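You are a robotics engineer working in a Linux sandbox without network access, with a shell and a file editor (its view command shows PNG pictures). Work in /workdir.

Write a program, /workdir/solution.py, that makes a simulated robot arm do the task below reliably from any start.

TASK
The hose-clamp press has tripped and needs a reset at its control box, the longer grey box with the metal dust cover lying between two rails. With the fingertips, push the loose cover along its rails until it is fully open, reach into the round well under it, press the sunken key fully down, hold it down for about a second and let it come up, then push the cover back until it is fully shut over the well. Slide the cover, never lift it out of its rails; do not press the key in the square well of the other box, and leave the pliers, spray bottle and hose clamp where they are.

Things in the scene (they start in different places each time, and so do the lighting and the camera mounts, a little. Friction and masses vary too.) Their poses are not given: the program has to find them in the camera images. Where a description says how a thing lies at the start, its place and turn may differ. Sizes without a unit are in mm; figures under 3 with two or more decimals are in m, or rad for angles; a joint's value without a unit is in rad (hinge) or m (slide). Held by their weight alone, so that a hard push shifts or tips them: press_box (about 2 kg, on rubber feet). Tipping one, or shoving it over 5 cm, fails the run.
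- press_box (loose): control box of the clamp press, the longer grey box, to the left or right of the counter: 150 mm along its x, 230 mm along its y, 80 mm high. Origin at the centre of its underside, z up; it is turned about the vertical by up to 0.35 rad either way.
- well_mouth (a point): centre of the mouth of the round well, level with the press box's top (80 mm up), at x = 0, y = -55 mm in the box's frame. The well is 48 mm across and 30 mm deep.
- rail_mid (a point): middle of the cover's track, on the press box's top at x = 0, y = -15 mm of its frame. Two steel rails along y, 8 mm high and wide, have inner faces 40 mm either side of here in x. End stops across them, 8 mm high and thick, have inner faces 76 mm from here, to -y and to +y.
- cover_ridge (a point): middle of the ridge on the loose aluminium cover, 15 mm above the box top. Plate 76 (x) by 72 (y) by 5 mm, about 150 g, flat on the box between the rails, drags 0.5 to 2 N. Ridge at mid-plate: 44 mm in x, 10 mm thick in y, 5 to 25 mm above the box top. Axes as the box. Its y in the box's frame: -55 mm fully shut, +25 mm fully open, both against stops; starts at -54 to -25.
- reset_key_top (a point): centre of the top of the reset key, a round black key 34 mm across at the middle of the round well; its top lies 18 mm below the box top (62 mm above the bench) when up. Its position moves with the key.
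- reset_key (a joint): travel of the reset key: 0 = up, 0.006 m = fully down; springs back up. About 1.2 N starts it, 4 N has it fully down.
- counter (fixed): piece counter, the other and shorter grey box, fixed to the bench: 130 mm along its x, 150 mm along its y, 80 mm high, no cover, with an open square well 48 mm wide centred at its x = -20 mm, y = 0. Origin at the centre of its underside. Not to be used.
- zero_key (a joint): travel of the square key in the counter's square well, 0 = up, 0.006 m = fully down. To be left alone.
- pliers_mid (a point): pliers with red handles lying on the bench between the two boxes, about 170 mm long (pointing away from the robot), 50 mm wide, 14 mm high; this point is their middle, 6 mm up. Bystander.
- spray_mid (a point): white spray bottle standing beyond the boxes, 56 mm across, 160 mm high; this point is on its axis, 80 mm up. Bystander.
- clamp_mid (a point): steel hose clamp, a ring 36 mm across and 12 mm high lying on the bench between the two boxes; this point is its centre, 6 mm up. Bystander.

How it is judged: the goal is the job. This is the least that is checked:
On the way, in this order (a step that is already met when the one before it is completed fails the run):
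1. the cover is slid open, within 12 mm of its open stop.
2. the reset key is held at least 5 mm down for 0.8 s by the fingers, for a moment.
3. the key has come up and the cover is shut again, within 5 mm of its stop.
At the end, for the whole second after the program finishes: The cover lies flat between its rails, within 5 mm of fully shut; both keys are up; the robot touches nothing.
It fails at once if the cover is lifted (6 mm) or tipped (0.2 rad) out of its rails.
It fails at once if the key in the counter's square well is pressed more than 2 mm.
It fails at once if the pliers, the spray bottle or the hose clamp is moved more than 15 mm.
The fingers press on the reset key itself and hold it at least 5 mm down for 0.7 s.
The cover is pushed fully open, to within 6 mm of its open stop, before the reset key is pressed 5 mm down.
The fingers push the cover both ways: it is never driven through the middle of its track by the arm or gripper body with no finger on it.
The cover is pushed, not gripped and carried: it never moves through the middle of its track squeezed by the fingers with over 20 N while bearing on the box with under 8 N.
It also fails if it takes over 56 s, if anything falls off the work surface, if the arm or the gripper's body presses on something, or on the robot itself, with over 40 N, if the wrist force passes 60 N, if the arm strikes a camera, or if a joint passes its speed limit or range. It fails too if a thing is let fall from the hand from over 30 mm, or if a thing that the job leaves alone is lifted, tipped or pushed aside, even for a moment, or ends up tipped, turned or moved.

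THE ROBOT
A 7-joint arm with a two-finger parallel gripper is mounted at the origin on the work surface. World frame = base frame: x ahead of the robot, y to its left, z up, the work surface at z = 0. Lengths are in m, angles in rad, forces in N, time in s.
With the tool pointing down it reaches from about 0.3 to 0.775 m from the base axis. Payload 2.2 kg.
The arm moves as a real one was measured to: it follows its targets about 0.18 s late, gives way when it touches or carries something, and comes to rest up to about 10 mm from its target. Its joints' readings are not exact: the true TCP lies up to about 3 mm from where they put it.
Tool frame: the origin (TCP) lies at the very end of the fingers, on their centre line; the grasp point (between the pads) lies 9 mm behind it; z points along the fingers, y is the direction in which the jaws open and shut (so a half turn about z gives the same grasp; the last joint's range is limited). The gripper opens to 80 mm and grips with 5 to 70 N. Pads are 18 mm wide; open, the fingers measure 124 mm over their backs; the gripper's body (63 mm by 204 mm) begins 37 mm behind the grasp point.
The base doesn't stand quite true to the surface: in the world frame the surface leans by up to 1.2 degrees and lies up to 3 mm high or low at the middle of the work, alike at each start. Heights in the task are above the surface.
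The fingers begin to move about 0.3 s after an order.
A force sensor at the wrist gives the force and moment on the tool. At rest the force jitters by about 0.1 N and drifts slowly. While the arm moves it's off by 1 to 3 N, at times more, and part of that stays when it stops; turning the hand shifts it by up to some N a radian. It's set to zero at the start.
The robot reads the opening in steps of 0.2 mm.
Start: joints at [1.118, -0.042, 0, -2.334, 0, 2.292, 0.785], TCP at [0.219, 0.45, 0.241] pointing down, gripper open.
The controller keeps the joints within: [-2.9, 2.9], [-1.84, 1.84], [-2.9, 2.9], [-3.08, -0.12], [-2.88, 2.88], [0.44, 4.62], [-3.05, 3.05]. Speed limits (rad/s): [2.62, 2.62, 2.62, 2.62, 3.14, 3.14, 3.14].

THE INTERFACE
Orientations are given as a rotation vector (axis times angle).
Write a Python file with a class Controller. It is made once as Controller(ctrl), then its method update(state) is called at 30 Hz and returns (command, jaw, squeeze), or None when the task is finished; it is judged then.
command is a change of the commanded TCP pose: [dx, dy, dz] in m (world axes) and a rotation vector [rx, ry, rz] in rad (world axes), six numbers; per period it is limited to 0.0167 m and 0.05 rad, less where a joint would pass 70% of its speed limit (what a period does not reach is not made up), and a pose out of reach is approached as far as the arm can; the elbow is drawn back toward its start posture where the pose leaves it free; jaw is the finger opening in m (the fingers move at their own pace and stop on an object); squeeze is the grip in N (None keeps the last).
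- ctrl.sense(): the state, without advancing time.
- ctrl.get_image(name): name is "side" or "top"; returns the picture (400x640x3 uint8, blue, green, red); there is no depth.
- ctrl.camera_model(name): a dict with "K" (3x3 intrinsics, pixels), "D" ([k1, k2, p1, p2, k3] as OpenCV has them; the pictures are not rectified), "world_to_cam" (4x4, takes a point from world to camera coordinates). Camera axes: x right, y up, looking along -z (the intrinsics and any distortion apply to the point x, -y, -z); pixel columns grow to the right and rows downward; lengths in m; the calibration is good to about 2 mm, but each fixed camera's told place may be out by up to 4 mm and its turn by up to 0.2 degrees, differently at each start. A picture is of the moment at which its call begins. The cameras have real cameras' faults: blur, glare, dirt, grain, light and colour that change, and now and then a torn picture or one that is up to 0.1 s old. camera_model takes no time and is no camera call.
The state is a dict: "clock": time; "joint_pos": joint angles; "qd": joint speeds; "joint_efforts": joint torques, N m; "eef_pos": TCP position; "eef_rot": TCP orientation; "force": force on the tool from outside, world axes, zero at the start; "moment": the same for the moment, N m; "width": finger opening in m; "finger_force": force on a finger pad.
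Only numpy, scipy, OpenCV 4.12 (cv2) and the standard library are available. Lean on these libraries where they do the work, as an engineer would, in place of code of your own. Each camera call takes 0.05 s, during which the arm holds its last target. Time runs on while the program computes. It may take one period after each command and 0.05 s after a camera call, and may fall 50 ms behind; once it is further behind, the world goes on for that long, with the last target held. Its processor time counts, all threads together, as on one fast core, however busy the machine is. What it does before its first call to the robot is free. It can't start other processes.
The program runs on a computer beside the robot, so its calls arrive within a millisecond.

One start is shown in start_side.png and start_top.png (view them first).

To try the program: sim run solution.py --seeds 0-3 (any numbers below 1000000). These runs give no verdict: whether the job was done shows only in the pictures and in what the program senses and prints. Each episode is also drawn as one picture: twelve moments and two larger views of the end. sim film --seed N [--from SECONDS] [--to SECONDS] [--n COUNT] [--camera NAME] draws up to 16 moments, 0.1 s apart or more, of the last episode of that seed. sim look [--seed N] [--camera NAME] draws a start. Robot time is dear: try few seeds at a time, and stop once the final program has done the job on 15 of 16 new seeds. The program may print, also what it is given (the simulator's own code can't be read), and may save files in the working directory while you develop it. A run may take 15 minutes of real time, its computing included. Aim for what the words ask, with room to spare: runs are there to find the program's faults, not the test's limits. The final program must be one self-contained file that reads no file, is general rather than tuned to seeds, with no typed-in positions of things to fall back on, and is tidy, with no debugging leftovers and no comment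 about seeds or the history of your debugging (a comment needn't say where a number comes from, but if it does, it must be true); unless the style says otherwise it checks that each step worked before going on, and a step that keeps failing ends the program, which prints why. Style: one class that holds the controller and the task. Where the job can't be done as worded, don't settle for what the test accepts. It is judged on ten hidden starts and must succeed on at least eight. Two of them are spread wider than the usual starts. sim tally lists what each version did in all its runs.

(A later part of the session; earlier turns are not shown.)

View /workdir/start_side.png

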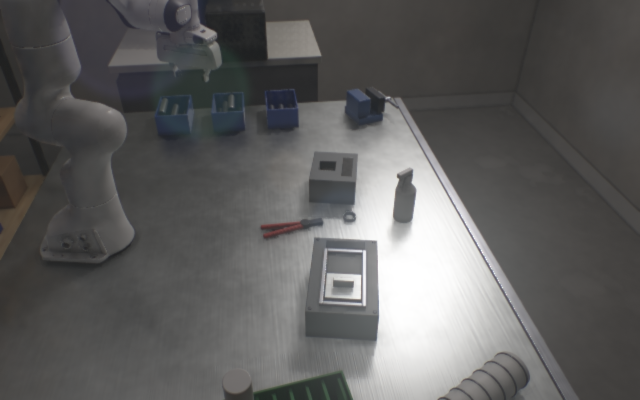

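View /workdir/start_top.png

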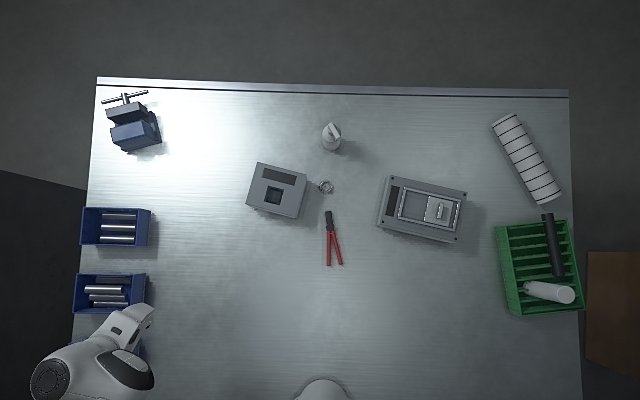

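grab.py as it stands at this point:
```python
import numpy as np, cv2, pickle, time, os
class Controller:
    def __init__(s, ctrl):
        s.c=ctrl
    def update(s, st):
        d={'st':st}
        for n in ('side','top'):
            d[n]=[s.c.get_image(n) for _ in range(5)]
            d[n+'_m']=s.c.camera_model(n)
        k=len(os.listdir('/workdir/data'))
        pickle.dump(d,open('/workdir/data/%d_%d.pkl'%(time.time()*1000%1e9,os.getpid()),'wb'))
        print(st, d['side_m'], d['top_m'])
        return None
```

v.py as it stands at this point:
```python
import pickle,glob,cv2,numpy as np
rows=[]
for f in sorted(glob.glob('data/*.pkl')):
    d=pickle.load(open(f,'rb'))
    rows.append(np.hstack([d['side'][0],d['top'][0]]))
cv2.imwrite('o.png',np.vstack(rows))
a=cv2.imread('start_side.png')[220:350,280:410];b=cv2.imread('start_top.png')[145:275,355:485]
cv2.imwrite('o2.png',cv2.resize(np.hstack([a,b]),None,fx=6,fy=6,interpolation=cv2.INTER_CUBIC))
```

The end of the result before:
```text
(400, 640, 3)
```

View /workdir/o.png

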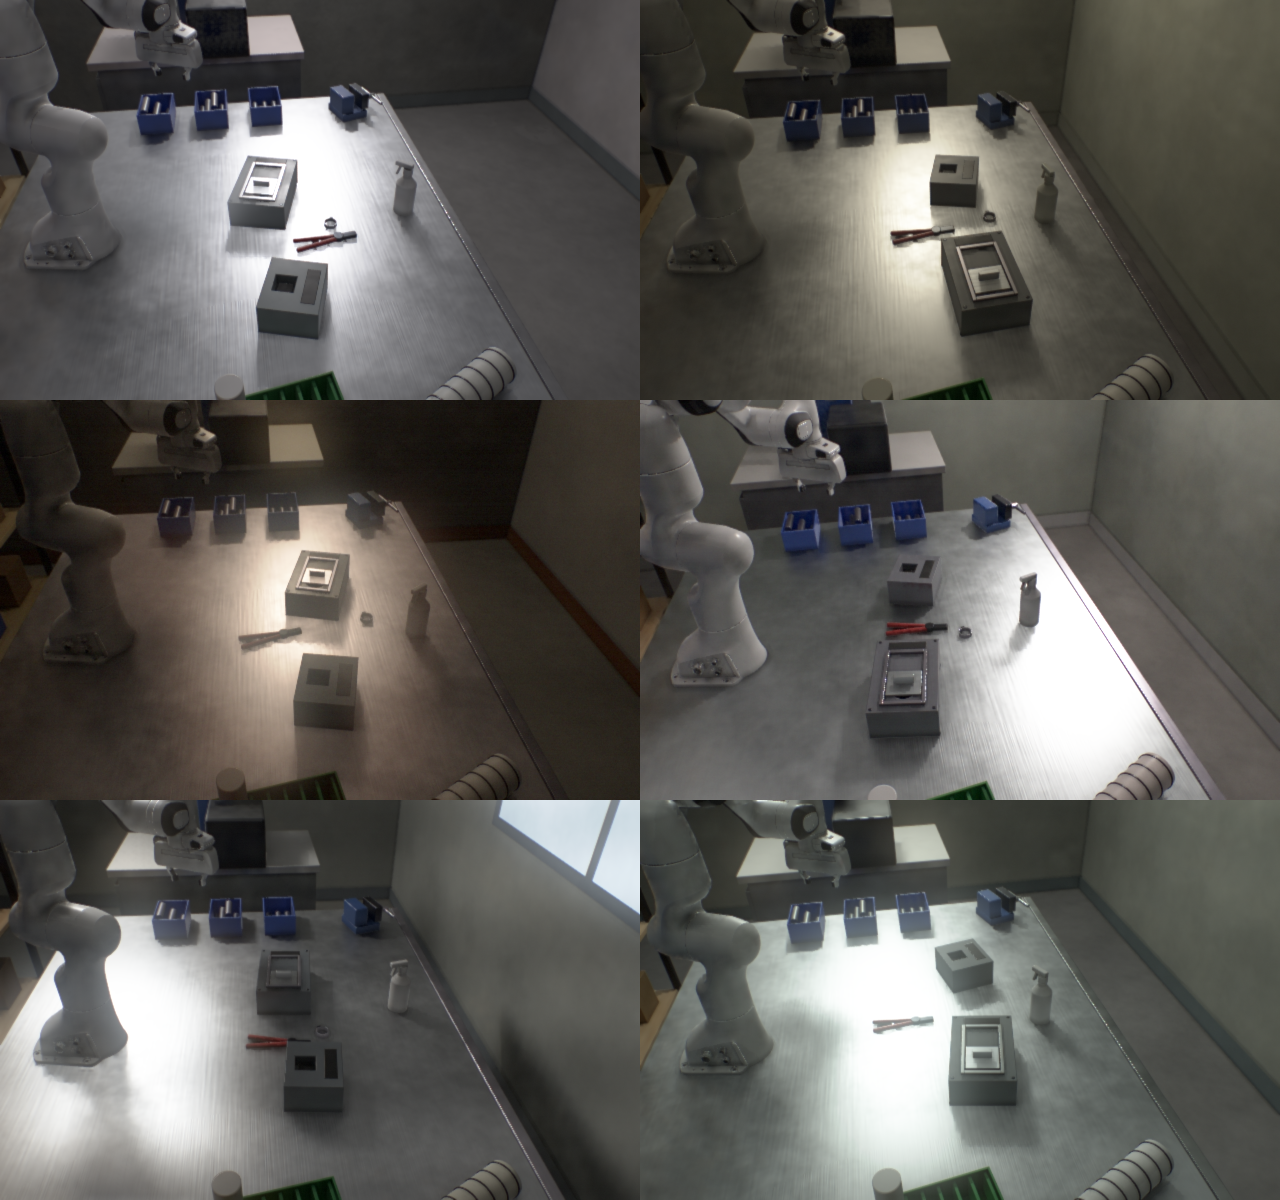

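```bash
cd /workdir; sed -i 's/^        print.*//' grab.py; sim run grab.py --seeds 2-19 | grep -c ran; cat > v.py <<'E'
import pickle,glob,cv2,numpy as np
rows=[]
for f in sorted(glob.glob('data/*.pkl')):
    d=pickle.load(open(f,'rb'))
    rows.append(d['top'][0][90:290,140:520])
cv2.imwrite('o.png',np.vstack([np.hstack(rows[i:i+4]) for i in range(0,20,4)]))
E
python3 v.py
```

View /workdir/o.png

```text
18
```

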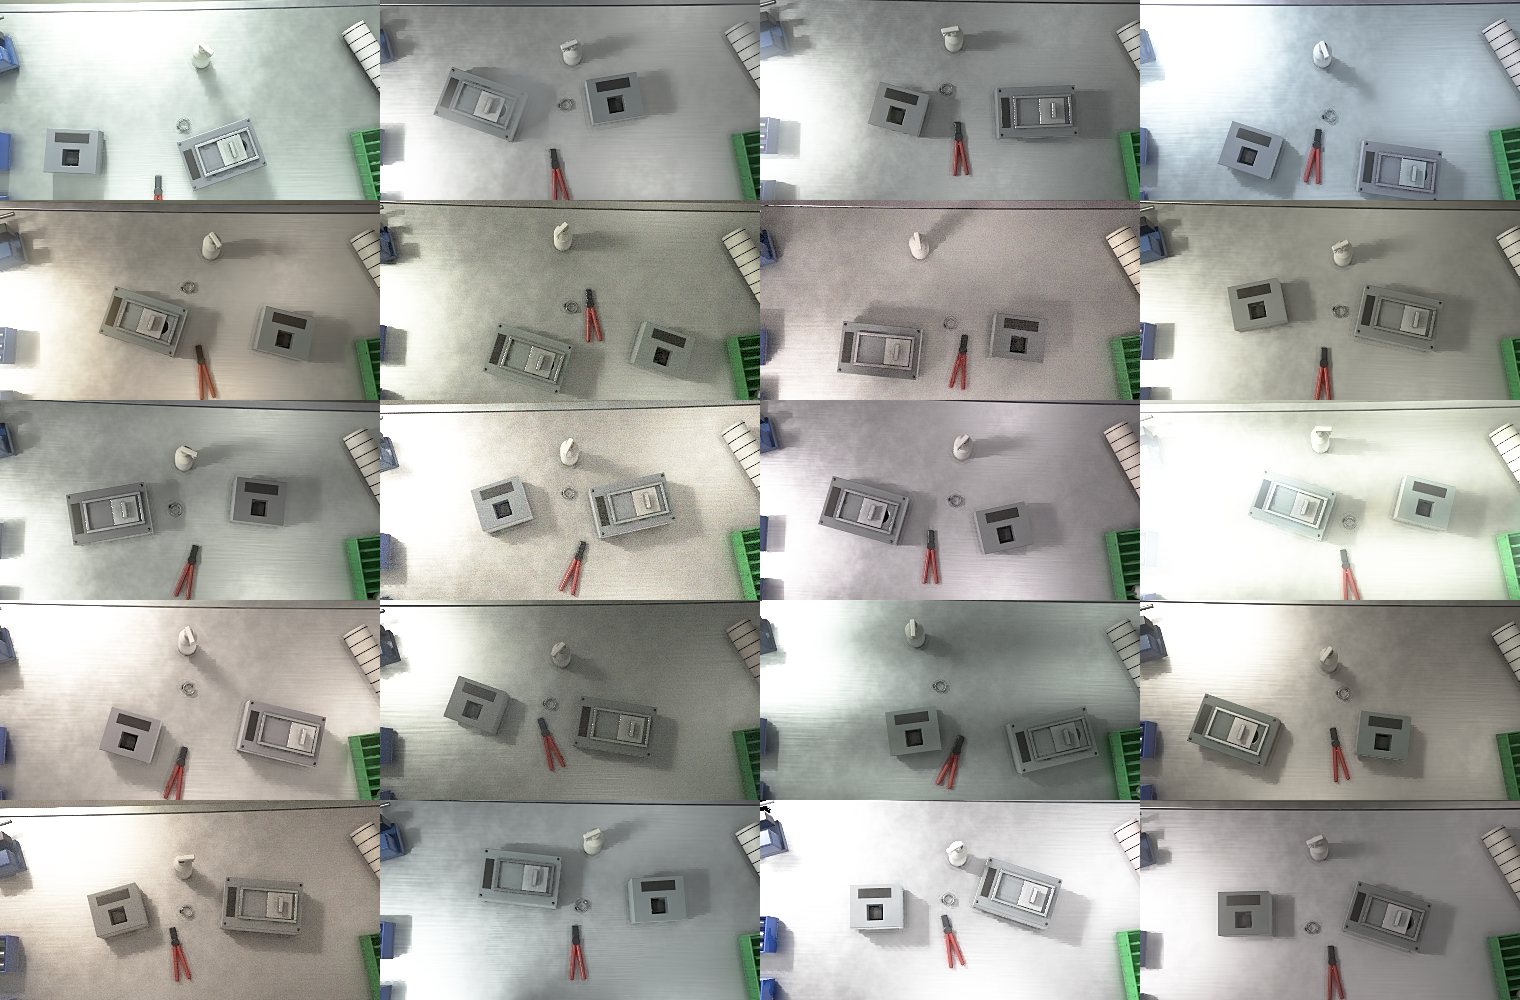

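```bash
cd /workdir; cat > per.py <<'E'
import pickle,glob,cv2,numpy as np,time
from scipy.spatial.transform import Rotation as R
from scipy.ndimage import map_coordinates
from scipy.optimize import minimize
def project(m,P):
    T=m['world_to_cam']; c=(P.reshape(-1,3)@T[:3,:3].T+T[:3,3])*[1,-1,-1]
    u=c[:,:2]/c[:,2:]; r=(u**2).sum(1,keepdims=True); k1,k2,p1,p2,k3=m['D']
    u=u*(1+r*(k1+r*(k2+r*k3)))
    K=m['K']; return (u*[K[0,0],K[1,1]]+K[:2,2]).reshape(P.shape[:-1]+(2,))
def toW(pose,p):
    x,y,z,a=pose; return p@R.from_euler('z',a).as_matrix().T+[x,y,z]
def ortho(img,m,pose,xs,ys,h):
    X,Y=np.meshgrid(xs,ys,indexing='ij')
    uv=project(m,toW(pose,np.dstack([X,Y,np.full_like(X,h)]))).astype(np.float32)
    return cv2.remap(img,uv,None,cv2.INTER_CUBIC,borderMode=cv2.BORDER_REPLICATE)
def coarse(g,m):
    res=.002
    xs=np.arange(.22,.88,res);ys=np.arange(-.52,.52,res)
    o=cv2.GaussianBlur(ortho(g,m,(0,0,0,0),xs,ys,.084),(0,0),.7)
    gx=cv2.Sobel(o,-1,0,1)/8;gy=cv2.Sobel(o,-1,1,0)/8
    n=gx*gx+gy*gy+.02**2
    F=np.dstack([(gx*gx-gy*gy)/n,2*gx*gy/n])
    out=[]
    for a in np.arange(-.64,.65,.04):
        t=np.zeros((161,161,2),np.float32)
        for hx,y0,y1 in [(.075,-.115,.115),(.048,-.099,.069),(.04,-.091,.061)]:
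            c=np.array([[-hx,y0,0],[hx,y0,0],[hx,y1,0],[-hx,y1,0]])
            c=toW((0,0,0,a),c)[:,1::-1]/res+80
            for i in range(4):
                s=1 if i%2 else -1
                cv2.line(t,tuple(np.round(c[i]).astype(int)),tuple(np.round(c[(i+1)%4]).astype(int)),(s*np.cos(2*a),s*np.sin(2*a)))
        r=cv2.matchTemplate(F,t,cv2.TM_CCORR)/np.linalg.norm(t,axis=2).sum()
        _,v,_,l=cv2.minMaxLoc(r); out.append((v,xs[l[1]+80],ys[l[0]+80],a))
    out.sort(reverse=True)
    b=out[0]; sec=[o for o in out if np.hypot(o[1]-b[1],o[2]-b[2])>.03]
    return b,sec[0][0] if sec else 0
if __name__=='__main__':
    T=[];S=[];P=[]
    for f in sorted(glob.glob('data/*.pkl')):
        d=pickle.load(open(f,'rb'))
        im={n:np.median(d[n],0).astype(np.float32) for n in('top','side')}
        g=np.log(im['top'].mean(2)+10)
        t=time.time();b,s=coarse(g,d['top_m']);print(np.round(b,3),round(s,2),round(time.time()-t,2))
        pose=(b[1],b[2],.08,b[3]);P.append(pose)
        xs=np.arange(-.095,.095,.001);ys=np.arange(-.135,.135,.001)
        for L,n in((T,'top'),(S,'side')):
            o=ortho(im[n],d[n+'_m'],pose,xs,ys,.005); L.append(np.clip((o-o.min())/(np.percentile(o,99)-o.min())*255,0,255))
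    pickle.dump(P,open('coarse.pk','wb'))
    for L,n in((T,'o'),(S,'o2')): cv2.imwrite(n+'.png',np.vstack([np.hstack(L[i:i+5]) for i in range(0,20,5)]))
E
python3 per.py
```

View /workdir/o.png

View /workdir/o2.png

```text
[ 0.713  0.47  -0.094  0.32 ] 0.31 0.38
[ 0.648  0.626  0.248 -0.36 ] 0.29 0.38
[ 0.712  0.59  -0.244  0.08 ] 0.31 0.36
[ 0.719  0.414 -0.212 -0.16 ] 0.32 0.38
[ 0.68   0.574  0.146 -0.32 ] 0.15 0.37
[ 0.681  0.462  0.11  -0.28 ] 0.21 0.43
[ 0.827  0.49   0.188 -0.08 ] 0.12 0.43
[ 0.669  0.588 -0.192 -0.2  ] 0.3 0.37
[0.841 0.588 0.218 0.2  ] 0.32 0.36
[ 0.721  0.62  -0.198  0.2  ] 0.16 0.43
[ 0.763  0.576  0.242 -0.24 ] 0.28 0.42
[ 0.508  0.622  0.114 -0.32 ] 0.15 0.43
[ 0.734  0.54  -0.284 -0.24 ] 0.11 0.43
[ 0.652  0.552 -0.136 -0.16 ] 0.34 0.41
[ 0.668  0.504 -0.318  0.24 ] 0.18 0.42
[ 0.723  0.53   0.298 -0.32 ] 0.23 0.44
[ 0.65   0.626 -0.212 -0.08 ] 0.33 0.43
[ 0.616  0.686  0.166 -0.08 ] 0.23 0.44
[ 0.649  0.646 -0.192 -0.28 ] 0.39 0.42
[ 0.713  0.598 -0.186 -0.32 ] 0.34 0.43
[ WARN:0@10.475] global loadsave.cpp:1063 imwrite_ Unsupported depth image for selected encoder is fallbacked to CV_8U.
```

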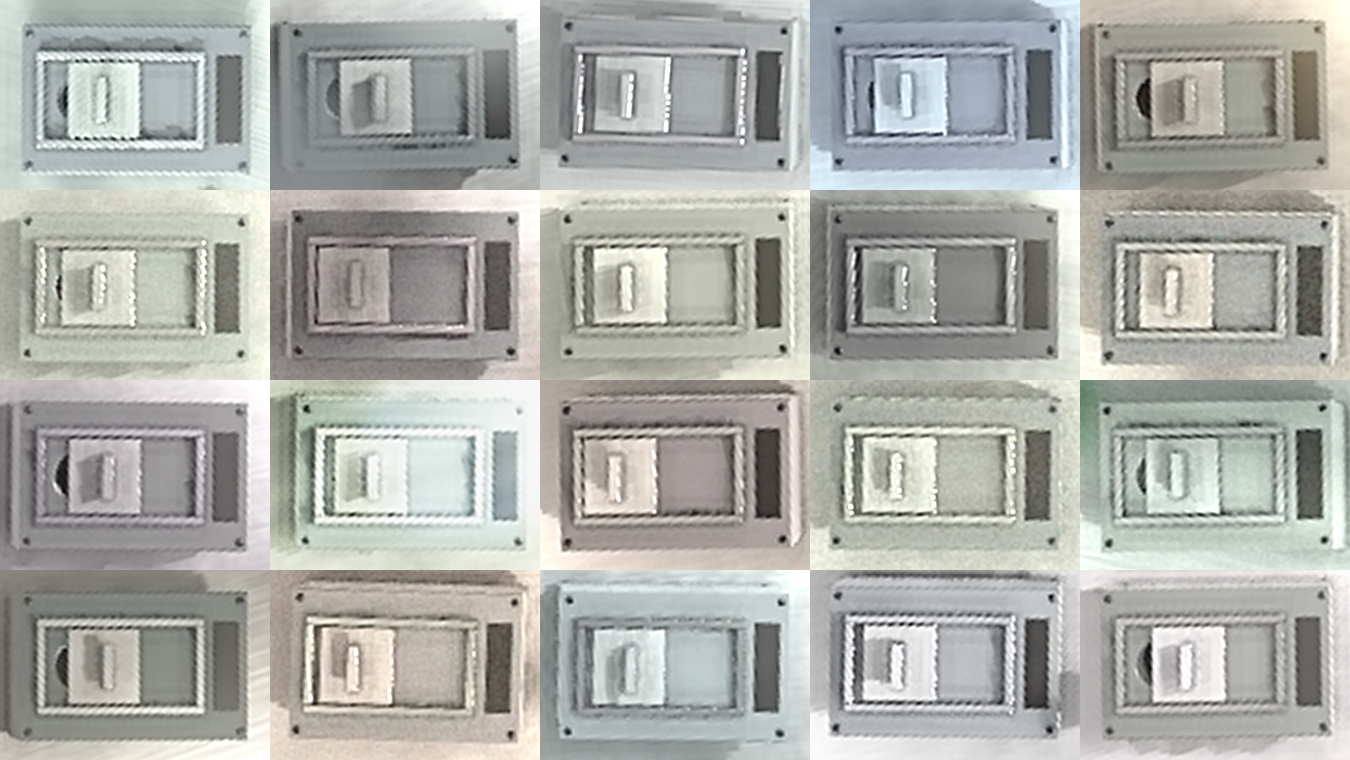

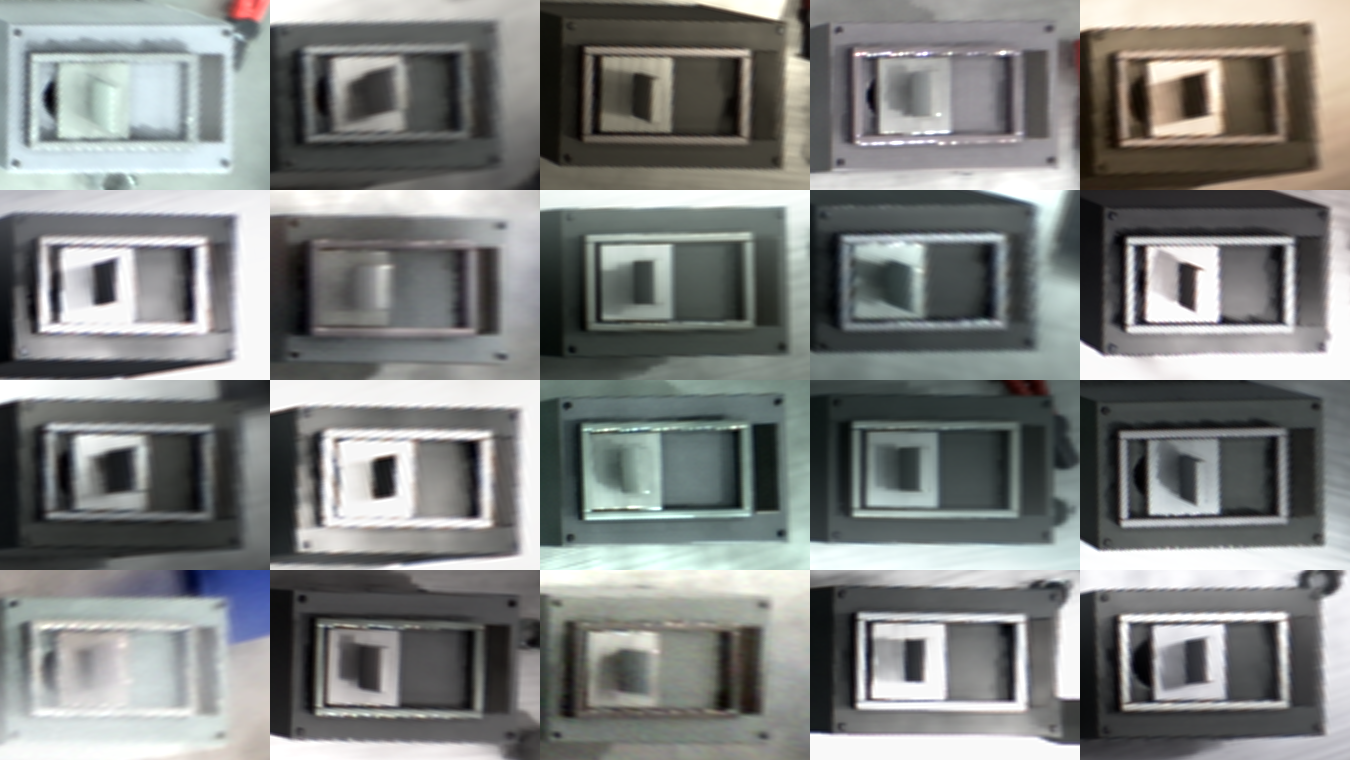

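```bash
cd /workdir; mkdir -p looks; time (for s in $(seq 100 199); do p=$(sim look --seed $s --camera top | awk '{print $2}'); mv $p looks/$s.png; done); cat > b.py <<'E'
from per import *
m=pickle.load(open(sorted(glob.glob('data/*.pkl'))[0],'rb'))['top_m']
L=[];A=[]
for f in sorted(glob.glob('looks/*.png')):
    im=cv2.imread(f); b,s=coarse(np.log(im.astype(np.float32).mean(2)+10),m);A.append(b+(s,))
    xs=np.arange(.25,-.09,-.0028);ys=np.arange(.21,-.21,-.0028)
    o=ortho(im,m,(b[1],b[2],0,b[3]),xs,ys,.11)
    px=lambda x,y:(int((.21-y)/.0028),int((.25-x)/.0028))
    cv2.rectangle(o,px(.102,.082),px(-.102,-.112),(0,0,255));L.append(o)
A=np.array(A);print(A.min(0),A.max(0),np.sort(A[:,0]-A[:,4])[:6],np.sort(A[:,0])[:6])
cv2.imwrite('o.png',np.vstack([np.hstack(L[i:i+10]) for i in range(0,100,10)]))
E
python3 b.py
```

View /workdir/o.png

```text
[ 0.49676591  0.42       -0.358      -0.36        0.07865627] [0.85300869 0.71       0.346      0.36       0.38085371] [0.22356874 0.23267379 0.2548162  0.27492863 0.28505307 0.29446962] [0.49676591 0.57749087 0.58435488 0.60355258 0.60487568 0.60697162]

real	3m51.417s
user	0m3.251s
sys	0m0.844s
```

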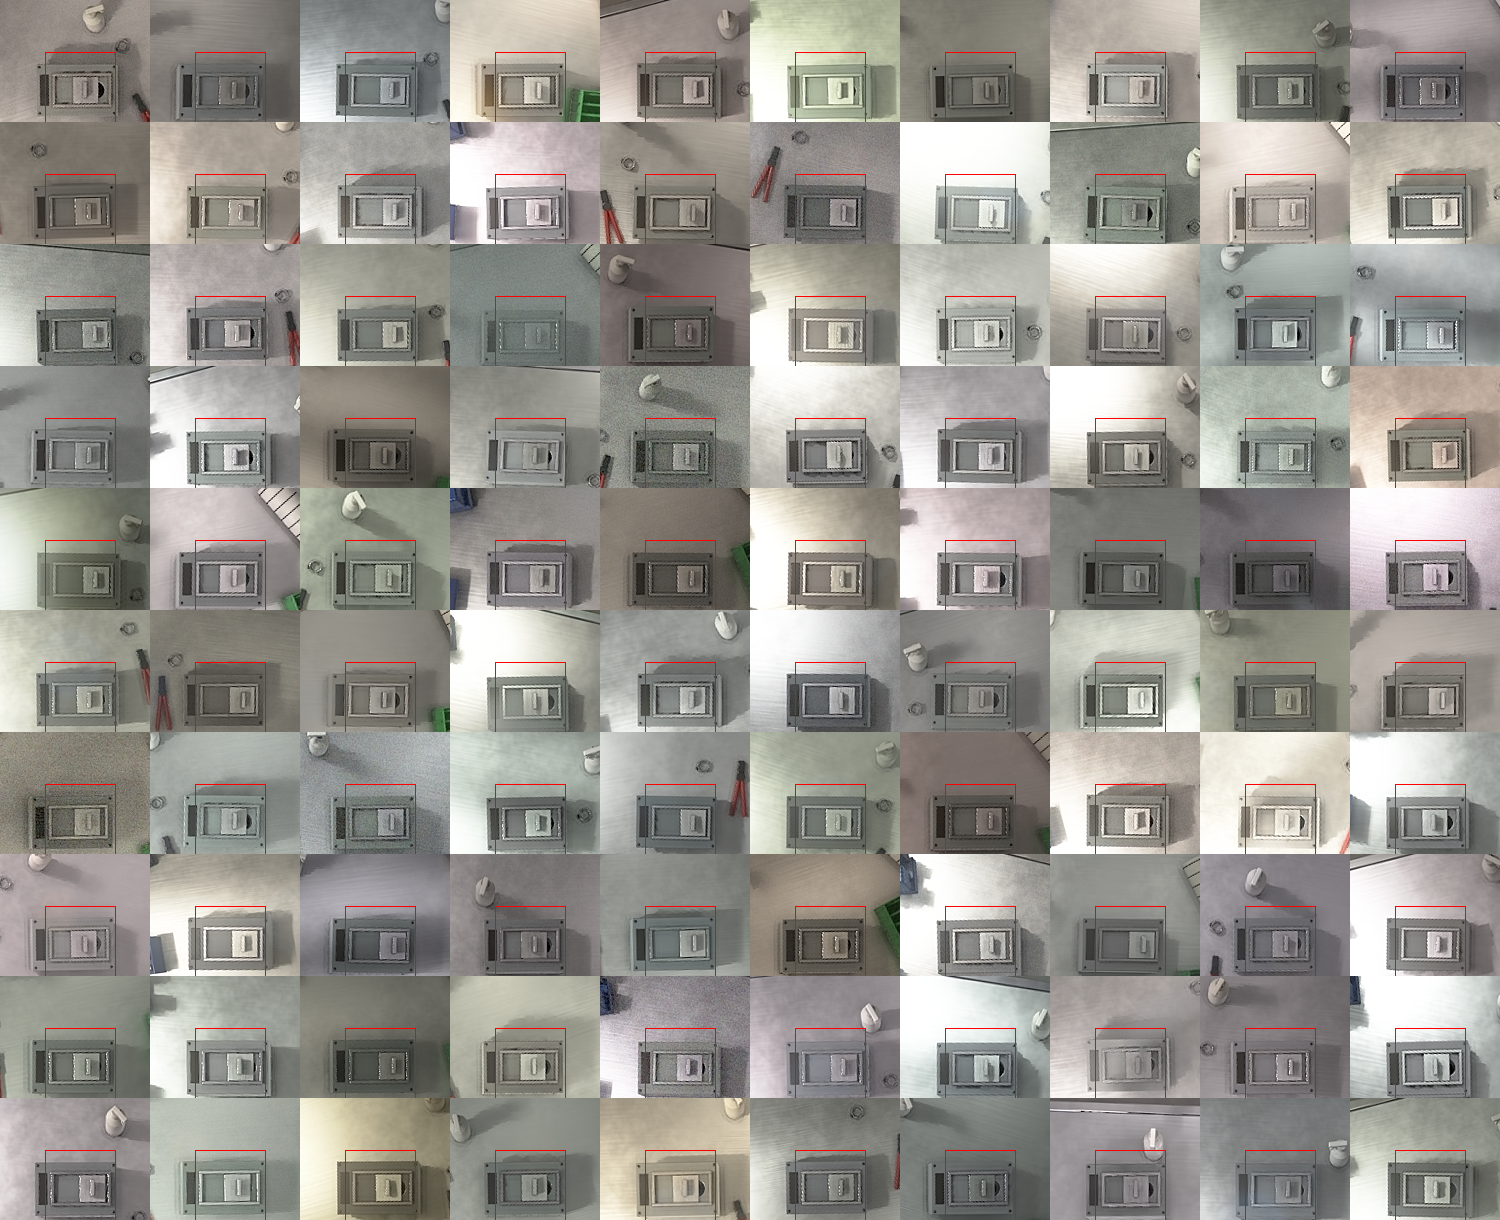

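```bash
cd /workdir; cat > per2.py <<'E'
from per import *
def rect(hx,y0,y1,h):
    c=np.array([[-hx,y0,h],[hx,y0,h],[hx,y1,h],[-hx,y1,h]])
    return np.stack([c,np.roll(c,-1,0)],1)
EDGES=np.vstack([rect(.075,-.115,.115,0),rect(.048,-.099,.069,.008),rect(.04,-.091,.061,.008)])
def contrast(g,m,segs,n=14):
    a,b=np.moveaxis(project(m,segs),-2,0)
    d=b-a; nrm=d[...,::-1]*[1,-1]/np.linalg.norm(d,axis=-1,keepdims=True)
    p=a[...,None,:]+np.linspace(.08,.92,n)[:,None]*d[...,None,:]
    s=lambda q:map_coordinates(g,[q[...,1],q[...,0]],order=1,mode='nearest')
    return (s(p+.7*nrm[...,None,:])-s(p-.7*nrm[...,None,:])).mean(-1)
def sc(c): return np.log1p((c/.03)**2).mean(-1)
def refine(g,m,pose,span):
    x,y,z,a=pose
    off=np.array([(i,j,0) for i in np.arange(-span[0],span[0]+1e-6,.002) for j in np.arange(-span[1],span[1]+1e-6,.002)])
    s=sc(contrast(g,m,toW(pose,EDGES)+off[:,None,None,:]))
    o=off[s.argmax()];p0=np.array([x+o[0],y+o[1],a])
    r=minimize(lambda p:-sc(contrast(g,m,toW((p[0],p[1],z,p[2]),EDGES),30)),p0,method='Nelder-Mead',options=dict(initial_simplex=p0+np.vstack([np.zeros(3),np.diag([.0015,.0015,.015])]),xatol=1e-4,fatol=1e-3))
    return np.array([r.x[0],r.x[1],z,r.x[2]]),-r.fun
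def cam(m): return np.linalg.inv(m['world_to_cam'])[:3,3]
def cover(g,m,pose):
    ys=np.arange(-.06,.0305,.0005)
    E=np.vstack([rect(.038,-.036,.036,.005)[[0,2]],rect(.022,-.005,.005,.025)])
    c=contrast(g,m,toW(pose,E+ys[:,None,None,None]*[0,1,0]))
    return ys,sc(c)
def bottle(G,M,z):
    xs=np.arange(.6,.9,.004);ys=np.arange(-.25,.25,.004)
    C=np.array([(x,y,z) for x in xs for y in ys]);tot=0
    for n in G:
        v=cam(M[n])-C; u=np.stack([-v[:,1],v[:,0],0*v[:,0]],1);u/=np.linalg.norm(u,axis=1,keepdims=True)
        if n=='side':
            segs=np.stack([np.stack([C+s*.028*u+[0,0,h0],C+s*.028*u+[0,0,h0+.05]],1) for s in(-1,1) for h0 in (0.005,.055)],1)
        else:
            t=np.linspace(0,2*np.pi,13);ring=np.stack([.028*np.cos(t),.028*np.sin(t),.11+0*t],1)
            segs=C[:,None,None]+np.stack([ring[:-1],ring[1:]],1)
        tot=tot+np.log(.05+sc(contrast(G[n],M[n],segs,4)))
    i=tot.argmax(); far=np.linalg.norm(C-C[i],axis=1)>.03
    return C[i],tot[i],tot[far].max()
if __name__=='__main__':
    P=pickle.load(open('coarse.pk','rb'));T=[];S=[];B=[];Z=[]
    for f,p in zip(sorted(glob.glob('data/*.pkl')),P):
        d=pickle.load(open(f,'rb'))
        im={n:np.median(d[n],0).astype(np.float32) for n in('top','side')};M={n:d[n+'_m'] for n in im}
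        G={n:cv2.GaussianBlur(np.log(im[n].mean(2)+10),(0,0),.6) for n in im}
        t=time.time()
        pt,s1=refine(G['top'],M['top'],p,(.002,.002));ps,s2=refine(G['side'],M['side'],pt,(.016,.03))
        A=np.zeros((3,3));b=np.zeros(3)
        for n,q in(('top',pt),('side',ps)):
            v=q[:3]-cam(M[n]);v/=np.linalg.norm(v);Q=np.eye(3)-np.outer(v,v);A+=Q;b+=Q@q[:3]
        X=np.linalg.solve(A,b);Z.append(X)
        ys,c1=cover(G['top'],M['top'],pt);_,c2=cover(G['side'],M['side'],ps)
        bo=bottle(G,M,X[2]-.08)
        print(np.round(X,4),np.round((ps-pt)*1e3,1),round(s1,2),round(s2,2),np.round([ys[c1.argmax()],ys[c2.argmax()],ys[(c1+c2).argmax()]],4),np.round(bo[0],3),np.round(bo[1:],2),round(time.time()-t,2))
        xs=np.arange(-.095,.095,.001);yy=np.arange(-.135,.135,.001)
        for L,n,pose in((T,'top',pt),(S,'side',ps)):
            o=ortho(im[n],M[n],pose,xs,yy,.008); o=np.clip((o-o.min())/(np.percentile(o,99)-o.min())*255,0,255).astype(np.uint8)
            for e in EDGES[4:]:
                for q in np.linspace(e[0],e[1],12): cv2.circle(o,(int(round(q[1]*1e3+135)),int(round(q[0]*1e3+95))),0,(0,0,255))
            L.append(o)
        for n in im:
            u,v=project(M[n],bo[0]+[0,0,.08]).astype(int);B.append(cv2.resize(cv2.getRectSubPix(im[n],(80,80),(float(u),float(v))),None,fx=2,fy=2))
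    Z=np.array(Z);A=np.c_[Z[:,:2]-[.55,0],np.ones(20)];w=np.linalg.lstsq(A,Z[:,2],rcond=None)[0];print(w,np.round((A@w-Z[:,2])*1e3,1))
    cv2.imwrite('o.png',np.vstack([np.hstack(L[i:i+5]) for L in (T[:10],S) for i in range(0,len(L),5)]))
    cv2.imwrite('o2.png',np.vstack([np.hstack(B[i:i+8]) for i in range(0,40,8)]).astype(np.uint8))
E
python3 per2.py
```

View /workdir/o.png

View /workdir/o2.png

```text
[ 0.4702 -0.0948  0.0729] [ 2.  -9.2  0.   9.3] 3.67 2.86 [-0.0315 -0.0585 -0.032 ] [ 0.78  -0.058 -0.007] [0.6  0.09] 0.2
[0.6242 0.2504 0.0728] [ -3.5 -10.5   0.   -3. ] 2.54 3.56 [-0.0305 -0.04   -0.03  ] [ 0.62  -0.146 -0.007] [1.82 1.59] 0.18
[ 0.5897 -0.2434  0.0828] [-1.1  3.6  0.  -7.6] 3.41 4.76 [-0.0425 -0.048  -0.043 ] [0.62  0.134 0.003] [1.99 1.85] 0.18
[ 0.4148 -0.2111  0.0837] [2.1 4.6 0.  3.9] 3.59 3.31 [-0.0345 -0.06   -0.0345] [0.768 0.01  0.004] [2.23 1.15] 0.18
[0.5746 0.1459 0.0781] [ 0.9 -2.6  0.   8.4] 3.32 3.4 [-0.028  -0.041  -0.0285] [ 0.812 -0.058 -0.002] [2.14 1.7 ] 0.18
[0.4618 0.1101 0.0789] [-0.6 -1.5  0.   6.3] 3.34 4.16 [-0.0375 -0.0485 -0.0375] [ 0.836  0.014 -0.001] [2.18 1.47] 0.18
[0.4907 0.1886 0.0777] [ 2.6 -3.4  0.   2. ] 4.32 2.64 [-0.052 -0.051 -0.052] [ 0.8    0.05  -0.002] [1.22 0.98] 0.19
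[ 0.5852 -0.1911  0.0856] [-1.5  7.1  0.   0. ] 3.13 4.07 [-0.045 -0.06  -0.045] [ 0.616 -0.106  0.006] [1.73 1.49] 0.18
[0.5885 0.2199 0.0693] [ -1.9 -14.7   0.    7.3] 4.47 4.06 [-0.047   0.0275 -0.046 ] [ 0.676 -0.202 -0.011] [1.79 1.74] 0.18
[ 0.6174 -0.1964  0.0843] [-2.4  5.3  0.  11.5] 3.92 4.5 [-0.0395 -0.0405 -0.04  ] [ 0.788 -0.01   0.004] [2.23 1.71] 0.18
[0.5755 0.2403 0.0843] [-2.2  5.8  0.  -3.1] 4.09 4.07 [-0.03  -0.043 -0.041] [ 0.78  -0.05   0.004] [1.58 1.01] 0.18
[0.6239 0.113  0.0861] [ 5.9  8.5  0.  -0.8] 2.53 3.44 [-0.0345 -0.0575 -0.053 ] [0.824 0.006 0.006] [1.25 1.15] 0.17
[ 0.5368 -0.284   0.0852] [-4.   6.5  0.  10.9] 4.16 3.6 [-0.0525  0.0275 -0.053 ] [ 0.812 -0.002  0.005] [2.16 1.55] 0.17
[ 0.5486 -0.136   0.0829] [-4.7  3.8  0.   1.5] 3.57 4.12 [-0.0455 -0.06   -0.0455] [0.772 0.022 0.003] [2.43 1.4 ] 0.18
[ 0.5045 -0.3183  0.0808] [0.6 1.  0.  1.8] 3.2 4.63 [-0.032  -0.033  -0.0325] [0.816 0.098 0.001] [2.06 1.82] 0.16
[0.5317 0.2986 0.0744] [ 1.2 -7.9  0.   4. ] 4.61 2.08 [-0.039   0.009  -0.0385] [ 0.752  0.018 -0.006] [2.23 1.66] 0.16
[ 0.6285 -0.2119  0.0845] [ 1.4  5.7  0.  -3.6] 3.19 4.05 [-0.048 -0.06  -0.048] [0.748 0.006 0.004] [1.78 1.53] 0.16
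[0.6923 0.1676 0.0639] [  6.7 -22.7   0.   -7.1] 2.81 2.06 [-0.047   0.0285 -0.0465] [ 0.676 -0.214 -0.016] [1.58 1.38] 0.16
[ 0.6425 -0.1907  0.0864] [0.5 7.8 0.  3.2] 3.64 4.39 [-0.045 -0.06  -0.045] [ 0.68  -0.11   0.006] [1.69 1.62] 0.16
[ 0.5955 -0.1855  0.081 ] [-1.3  1.3  0.  -4.8] 3.54 4.75 [-0.0265 -0.0455 -0.027 ] [ 0.6   -0.194  0.001] [1.74 1.74] 0.16
[-0.00229796 -0.0173689   0.07935103] [ 8.3  2.   0.7 -0.4 -1.3 -1.2 -1.5 -3.   6.2 -1.7 -9.1 -8.9 -0.9 -1.2
  4.1 -0.1 -1.6 12.2 -3.9  1.4]
```

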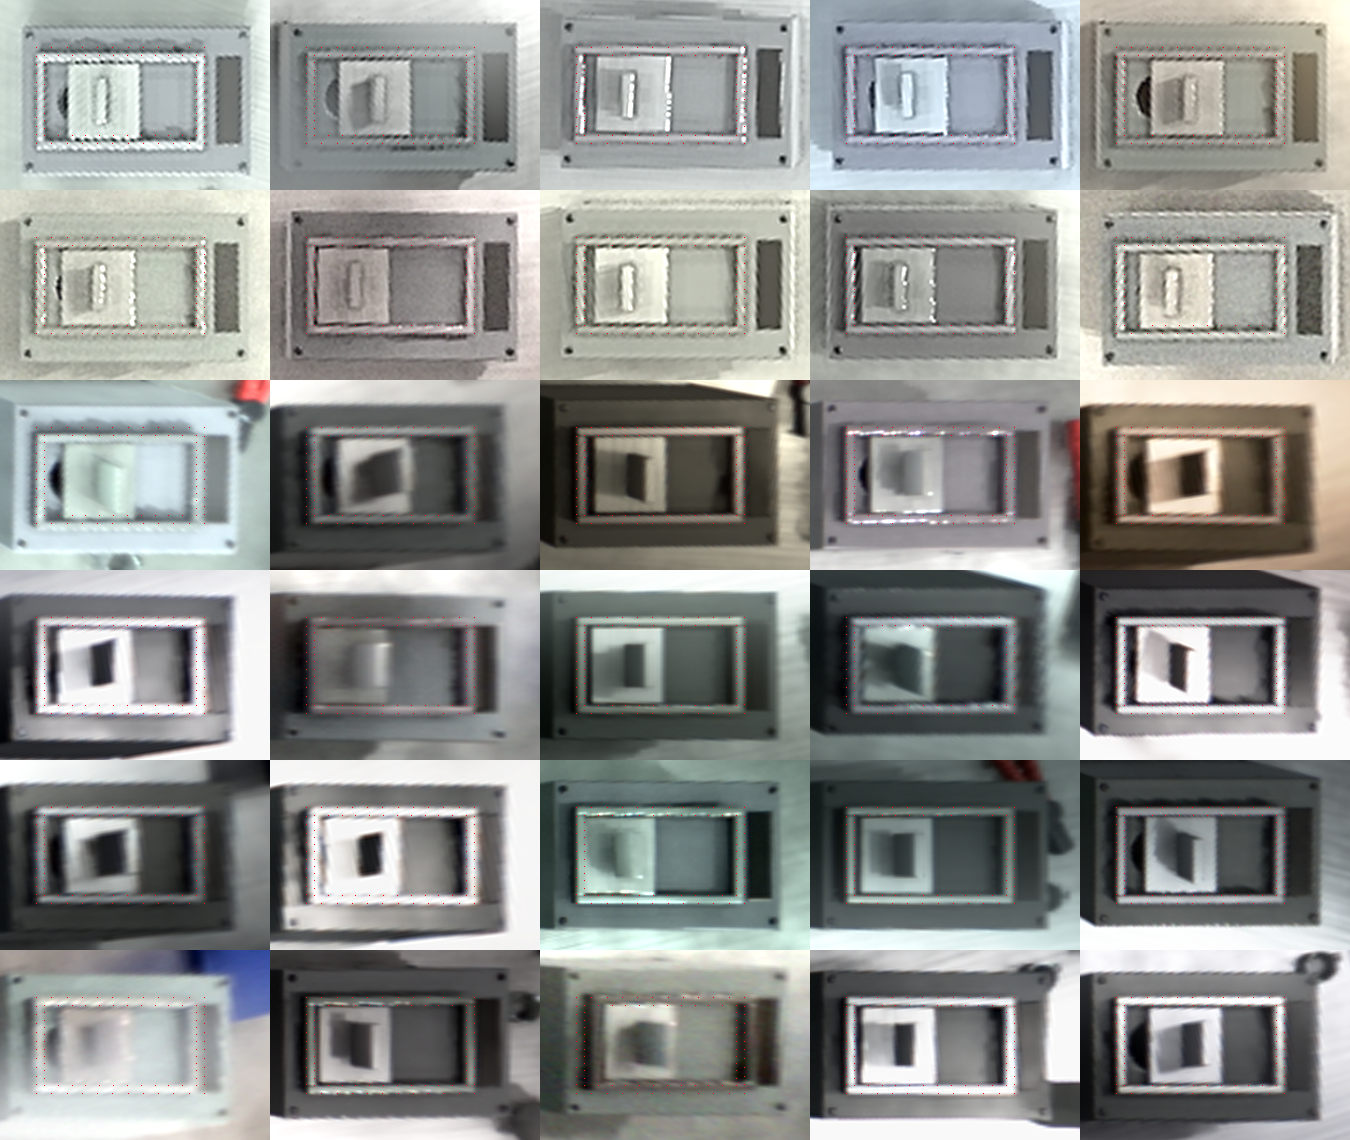

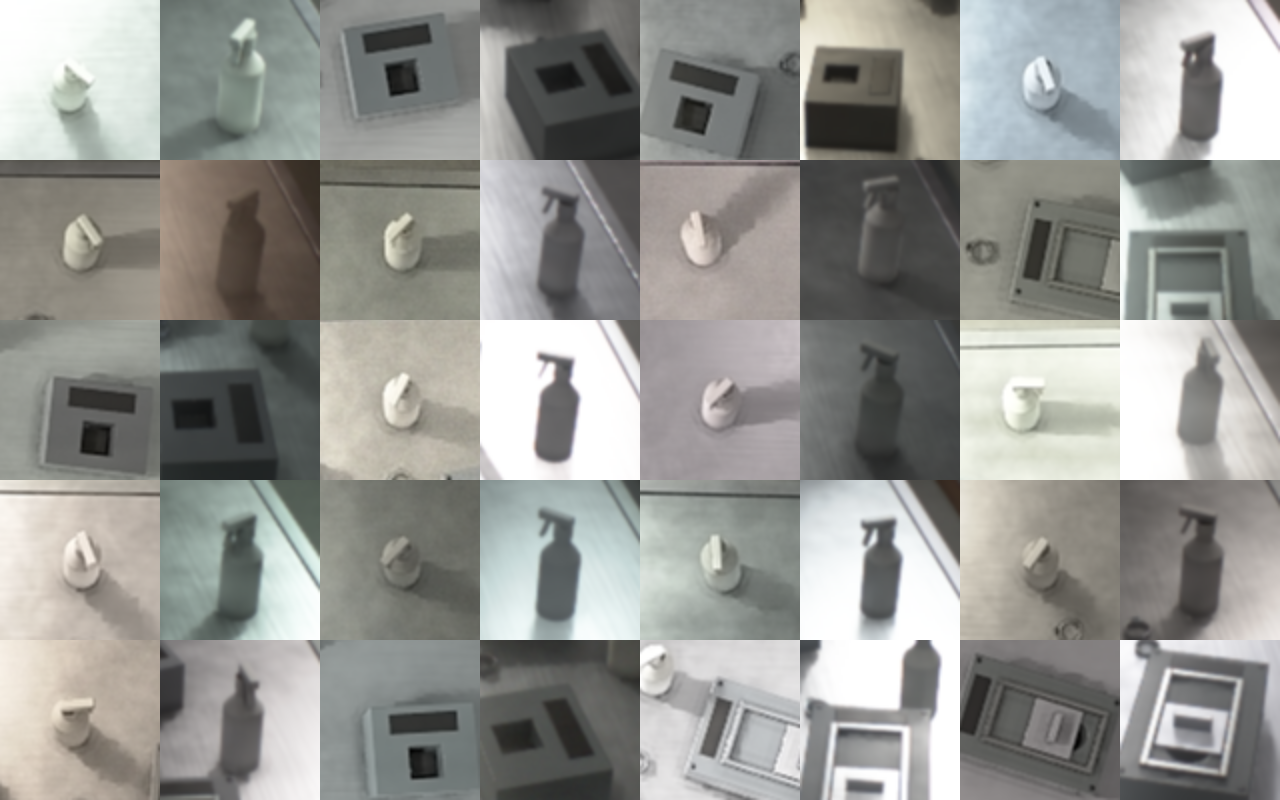

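```bash
cd /workdir; cat > per3.py <<'E'
from per2 import *
def field(g,eps=.012):
    gx=cv2.Sobel(g,-1,1,0)/8;gy=cv2.Sobel(g,-1,0,1)/8
    n=gx*gx+gy*gy+eps**2
    return np.dstack([(gx*gx-gy*gy)/n,2*gx*gy/n]).astype(np.float32)
def agree(F,m,line):
    uv=project(m,line); mid=((uv[:,1:]+uv[:,:-1])/2).astype(np.float32); d=np.diff(uv,axis=1)
    a=2*np.arctan2(d[...,1],d[...,0]); f=cv2.remap(F,mid,None,cv2.INTER_LINEAR)
    return -(f[...,0]*np.cos(a)+f[...,1]*np.sin(a)),np.linalg.norm(d,axis=-1)
def bottle(G,M,z):
    C=np.array([(x,y,z) for x in np.arange(.55,.92,.004) for y in np.arange(-.3,.3,.004)]);tot=0;parts=[]
    for n in G:
        F=field(G[n])
        v=cam(M[n])-C; az=np.arctan2(v[:,1],v[:,0])[:,None]
        def L(t,r,h):
            t,r,h=np.broadcast_arrays(az+t,r,h)
            return C[:,None]+np.dstack([r*np.cos(t),r*np.sin(t),h])
        h=np.linspace(0,.1,7);q=np.pi/2
        lines=[L(np.linspace(-q,q,9),.028,0),L(q,.028,h),L(-q,.028,h),L(np.linspace(q,1.6*q,4),.028,.1),L(-np.linspace(q,1.6*q,4),.028,.1)]
        r=[agree(F,M[n],l) for l in lines]
        s=sum((a*w).sum(1) for a,w in r)/sum(w.sum(1) for a,w in r);parts.append(s)
        tot=tot+s/2
    i=tot.argmax(); far=np.linalg.norm(C-C[i],axis=1)>.03
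    return C[i],tot[i],tot[far].max(),parts[0][i],parts[1][i]
if __name__=='__main__':
    B=[]
    for f in sorted(glob.glob('data/*.pkl')):
        d=pickle.load(open(f,'rb'))
        im={n:np.median(d[n],0).astype(np.float32) for n in('top','side')};M={n:d[n+'_m'] for n in im}
        G={n:cv2.GaussianBlur(np.log(im[n].mean(2)+10),(0,0),.9) for n in im}
        t=time.time();bo=bottle(G,M,0);print(np.round(bo[0],3),np.round(bo[1:],2),round(time.time()-t,2))
        for n in im:
            u,v=project(M[n],bo[0]+[0,0,.08]).astype(int);B.append(cv2.resize(cv2.getRectSubPix(im[n],(80,80),(float(u),float(v))),None,fx=2,fy=2))
    cv2.imwrite('o2.png',np.vstack([np.hstack(B[i:i+8]) for i in range(0,40,8)]).astype(np.uint8))
E
python3 per3.py
```

View /workdir/o2.png

```text
[ 0.786 -0.044  0.   ] [0.39 0.27 0.28 0.5 ] 0.2
[ 0.782 -0.02   0.   ] [0.56 0.39 0.45 0.68] 0.18
[0.81  0.008 0.   ] [0.65 0.43 0.65 0.65] 0.17
[0.774 0.008 0.   ] [0.78 0.38 0.79 0.77] 0.14
[ 0.814 -0.06   0.   ] [0.75 0.36 0.79 0.72] 0.14
[0.842 0.012 0.   ] [0.76 0.37 0.84 0.69] 0.15
[0.81 0.08 0.  ] [0.61 0.37 0.76 0.47] 0.15
[ 0.782 -0.024  0.   ] [0.6  0.44 0.62 0.59] 0.15
[0.766 0.    0.   ] [0.61 0.38 0.65 0.57] 0.15
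[ 0.786 -0.012  0.   ] [0.73 0.37 0.5  0.97] 0.15
[ 0.782 -0.052  0.   ] [0.71 0.33 0.73 0.69] 0.15
[0.834 0.036 0.   ] [0.77 0.35 0.61 0.93] 0.15
[ 0.814 -0.004  0.   ] [0.7  0.35 0.58 0.83] 0.15
[0.77  0.024 0.   ] [0.74 0.41 0.53 0.94] 0.15
[0.818 0.1   0.   ] [0.65 0.46 0.52 0.78] 0.15
[0.754 0.016 0.   ] [0.63 0.4  0.48 0.79] 0.15
[0.754 0.024 0.   ] [0.64 0.47 0.45 0.82] 0.14
[ 0.81  -0.052  0.   ] [0.67 0.39 0.66 0.68] 0.17
[ 0.762 -0.012  0.   ] [0.67 0.42 0.63 0.72] 0.15
[0.81 0.02 0.  ] [0.72 0.39 0.55 0.88] 0.15
```

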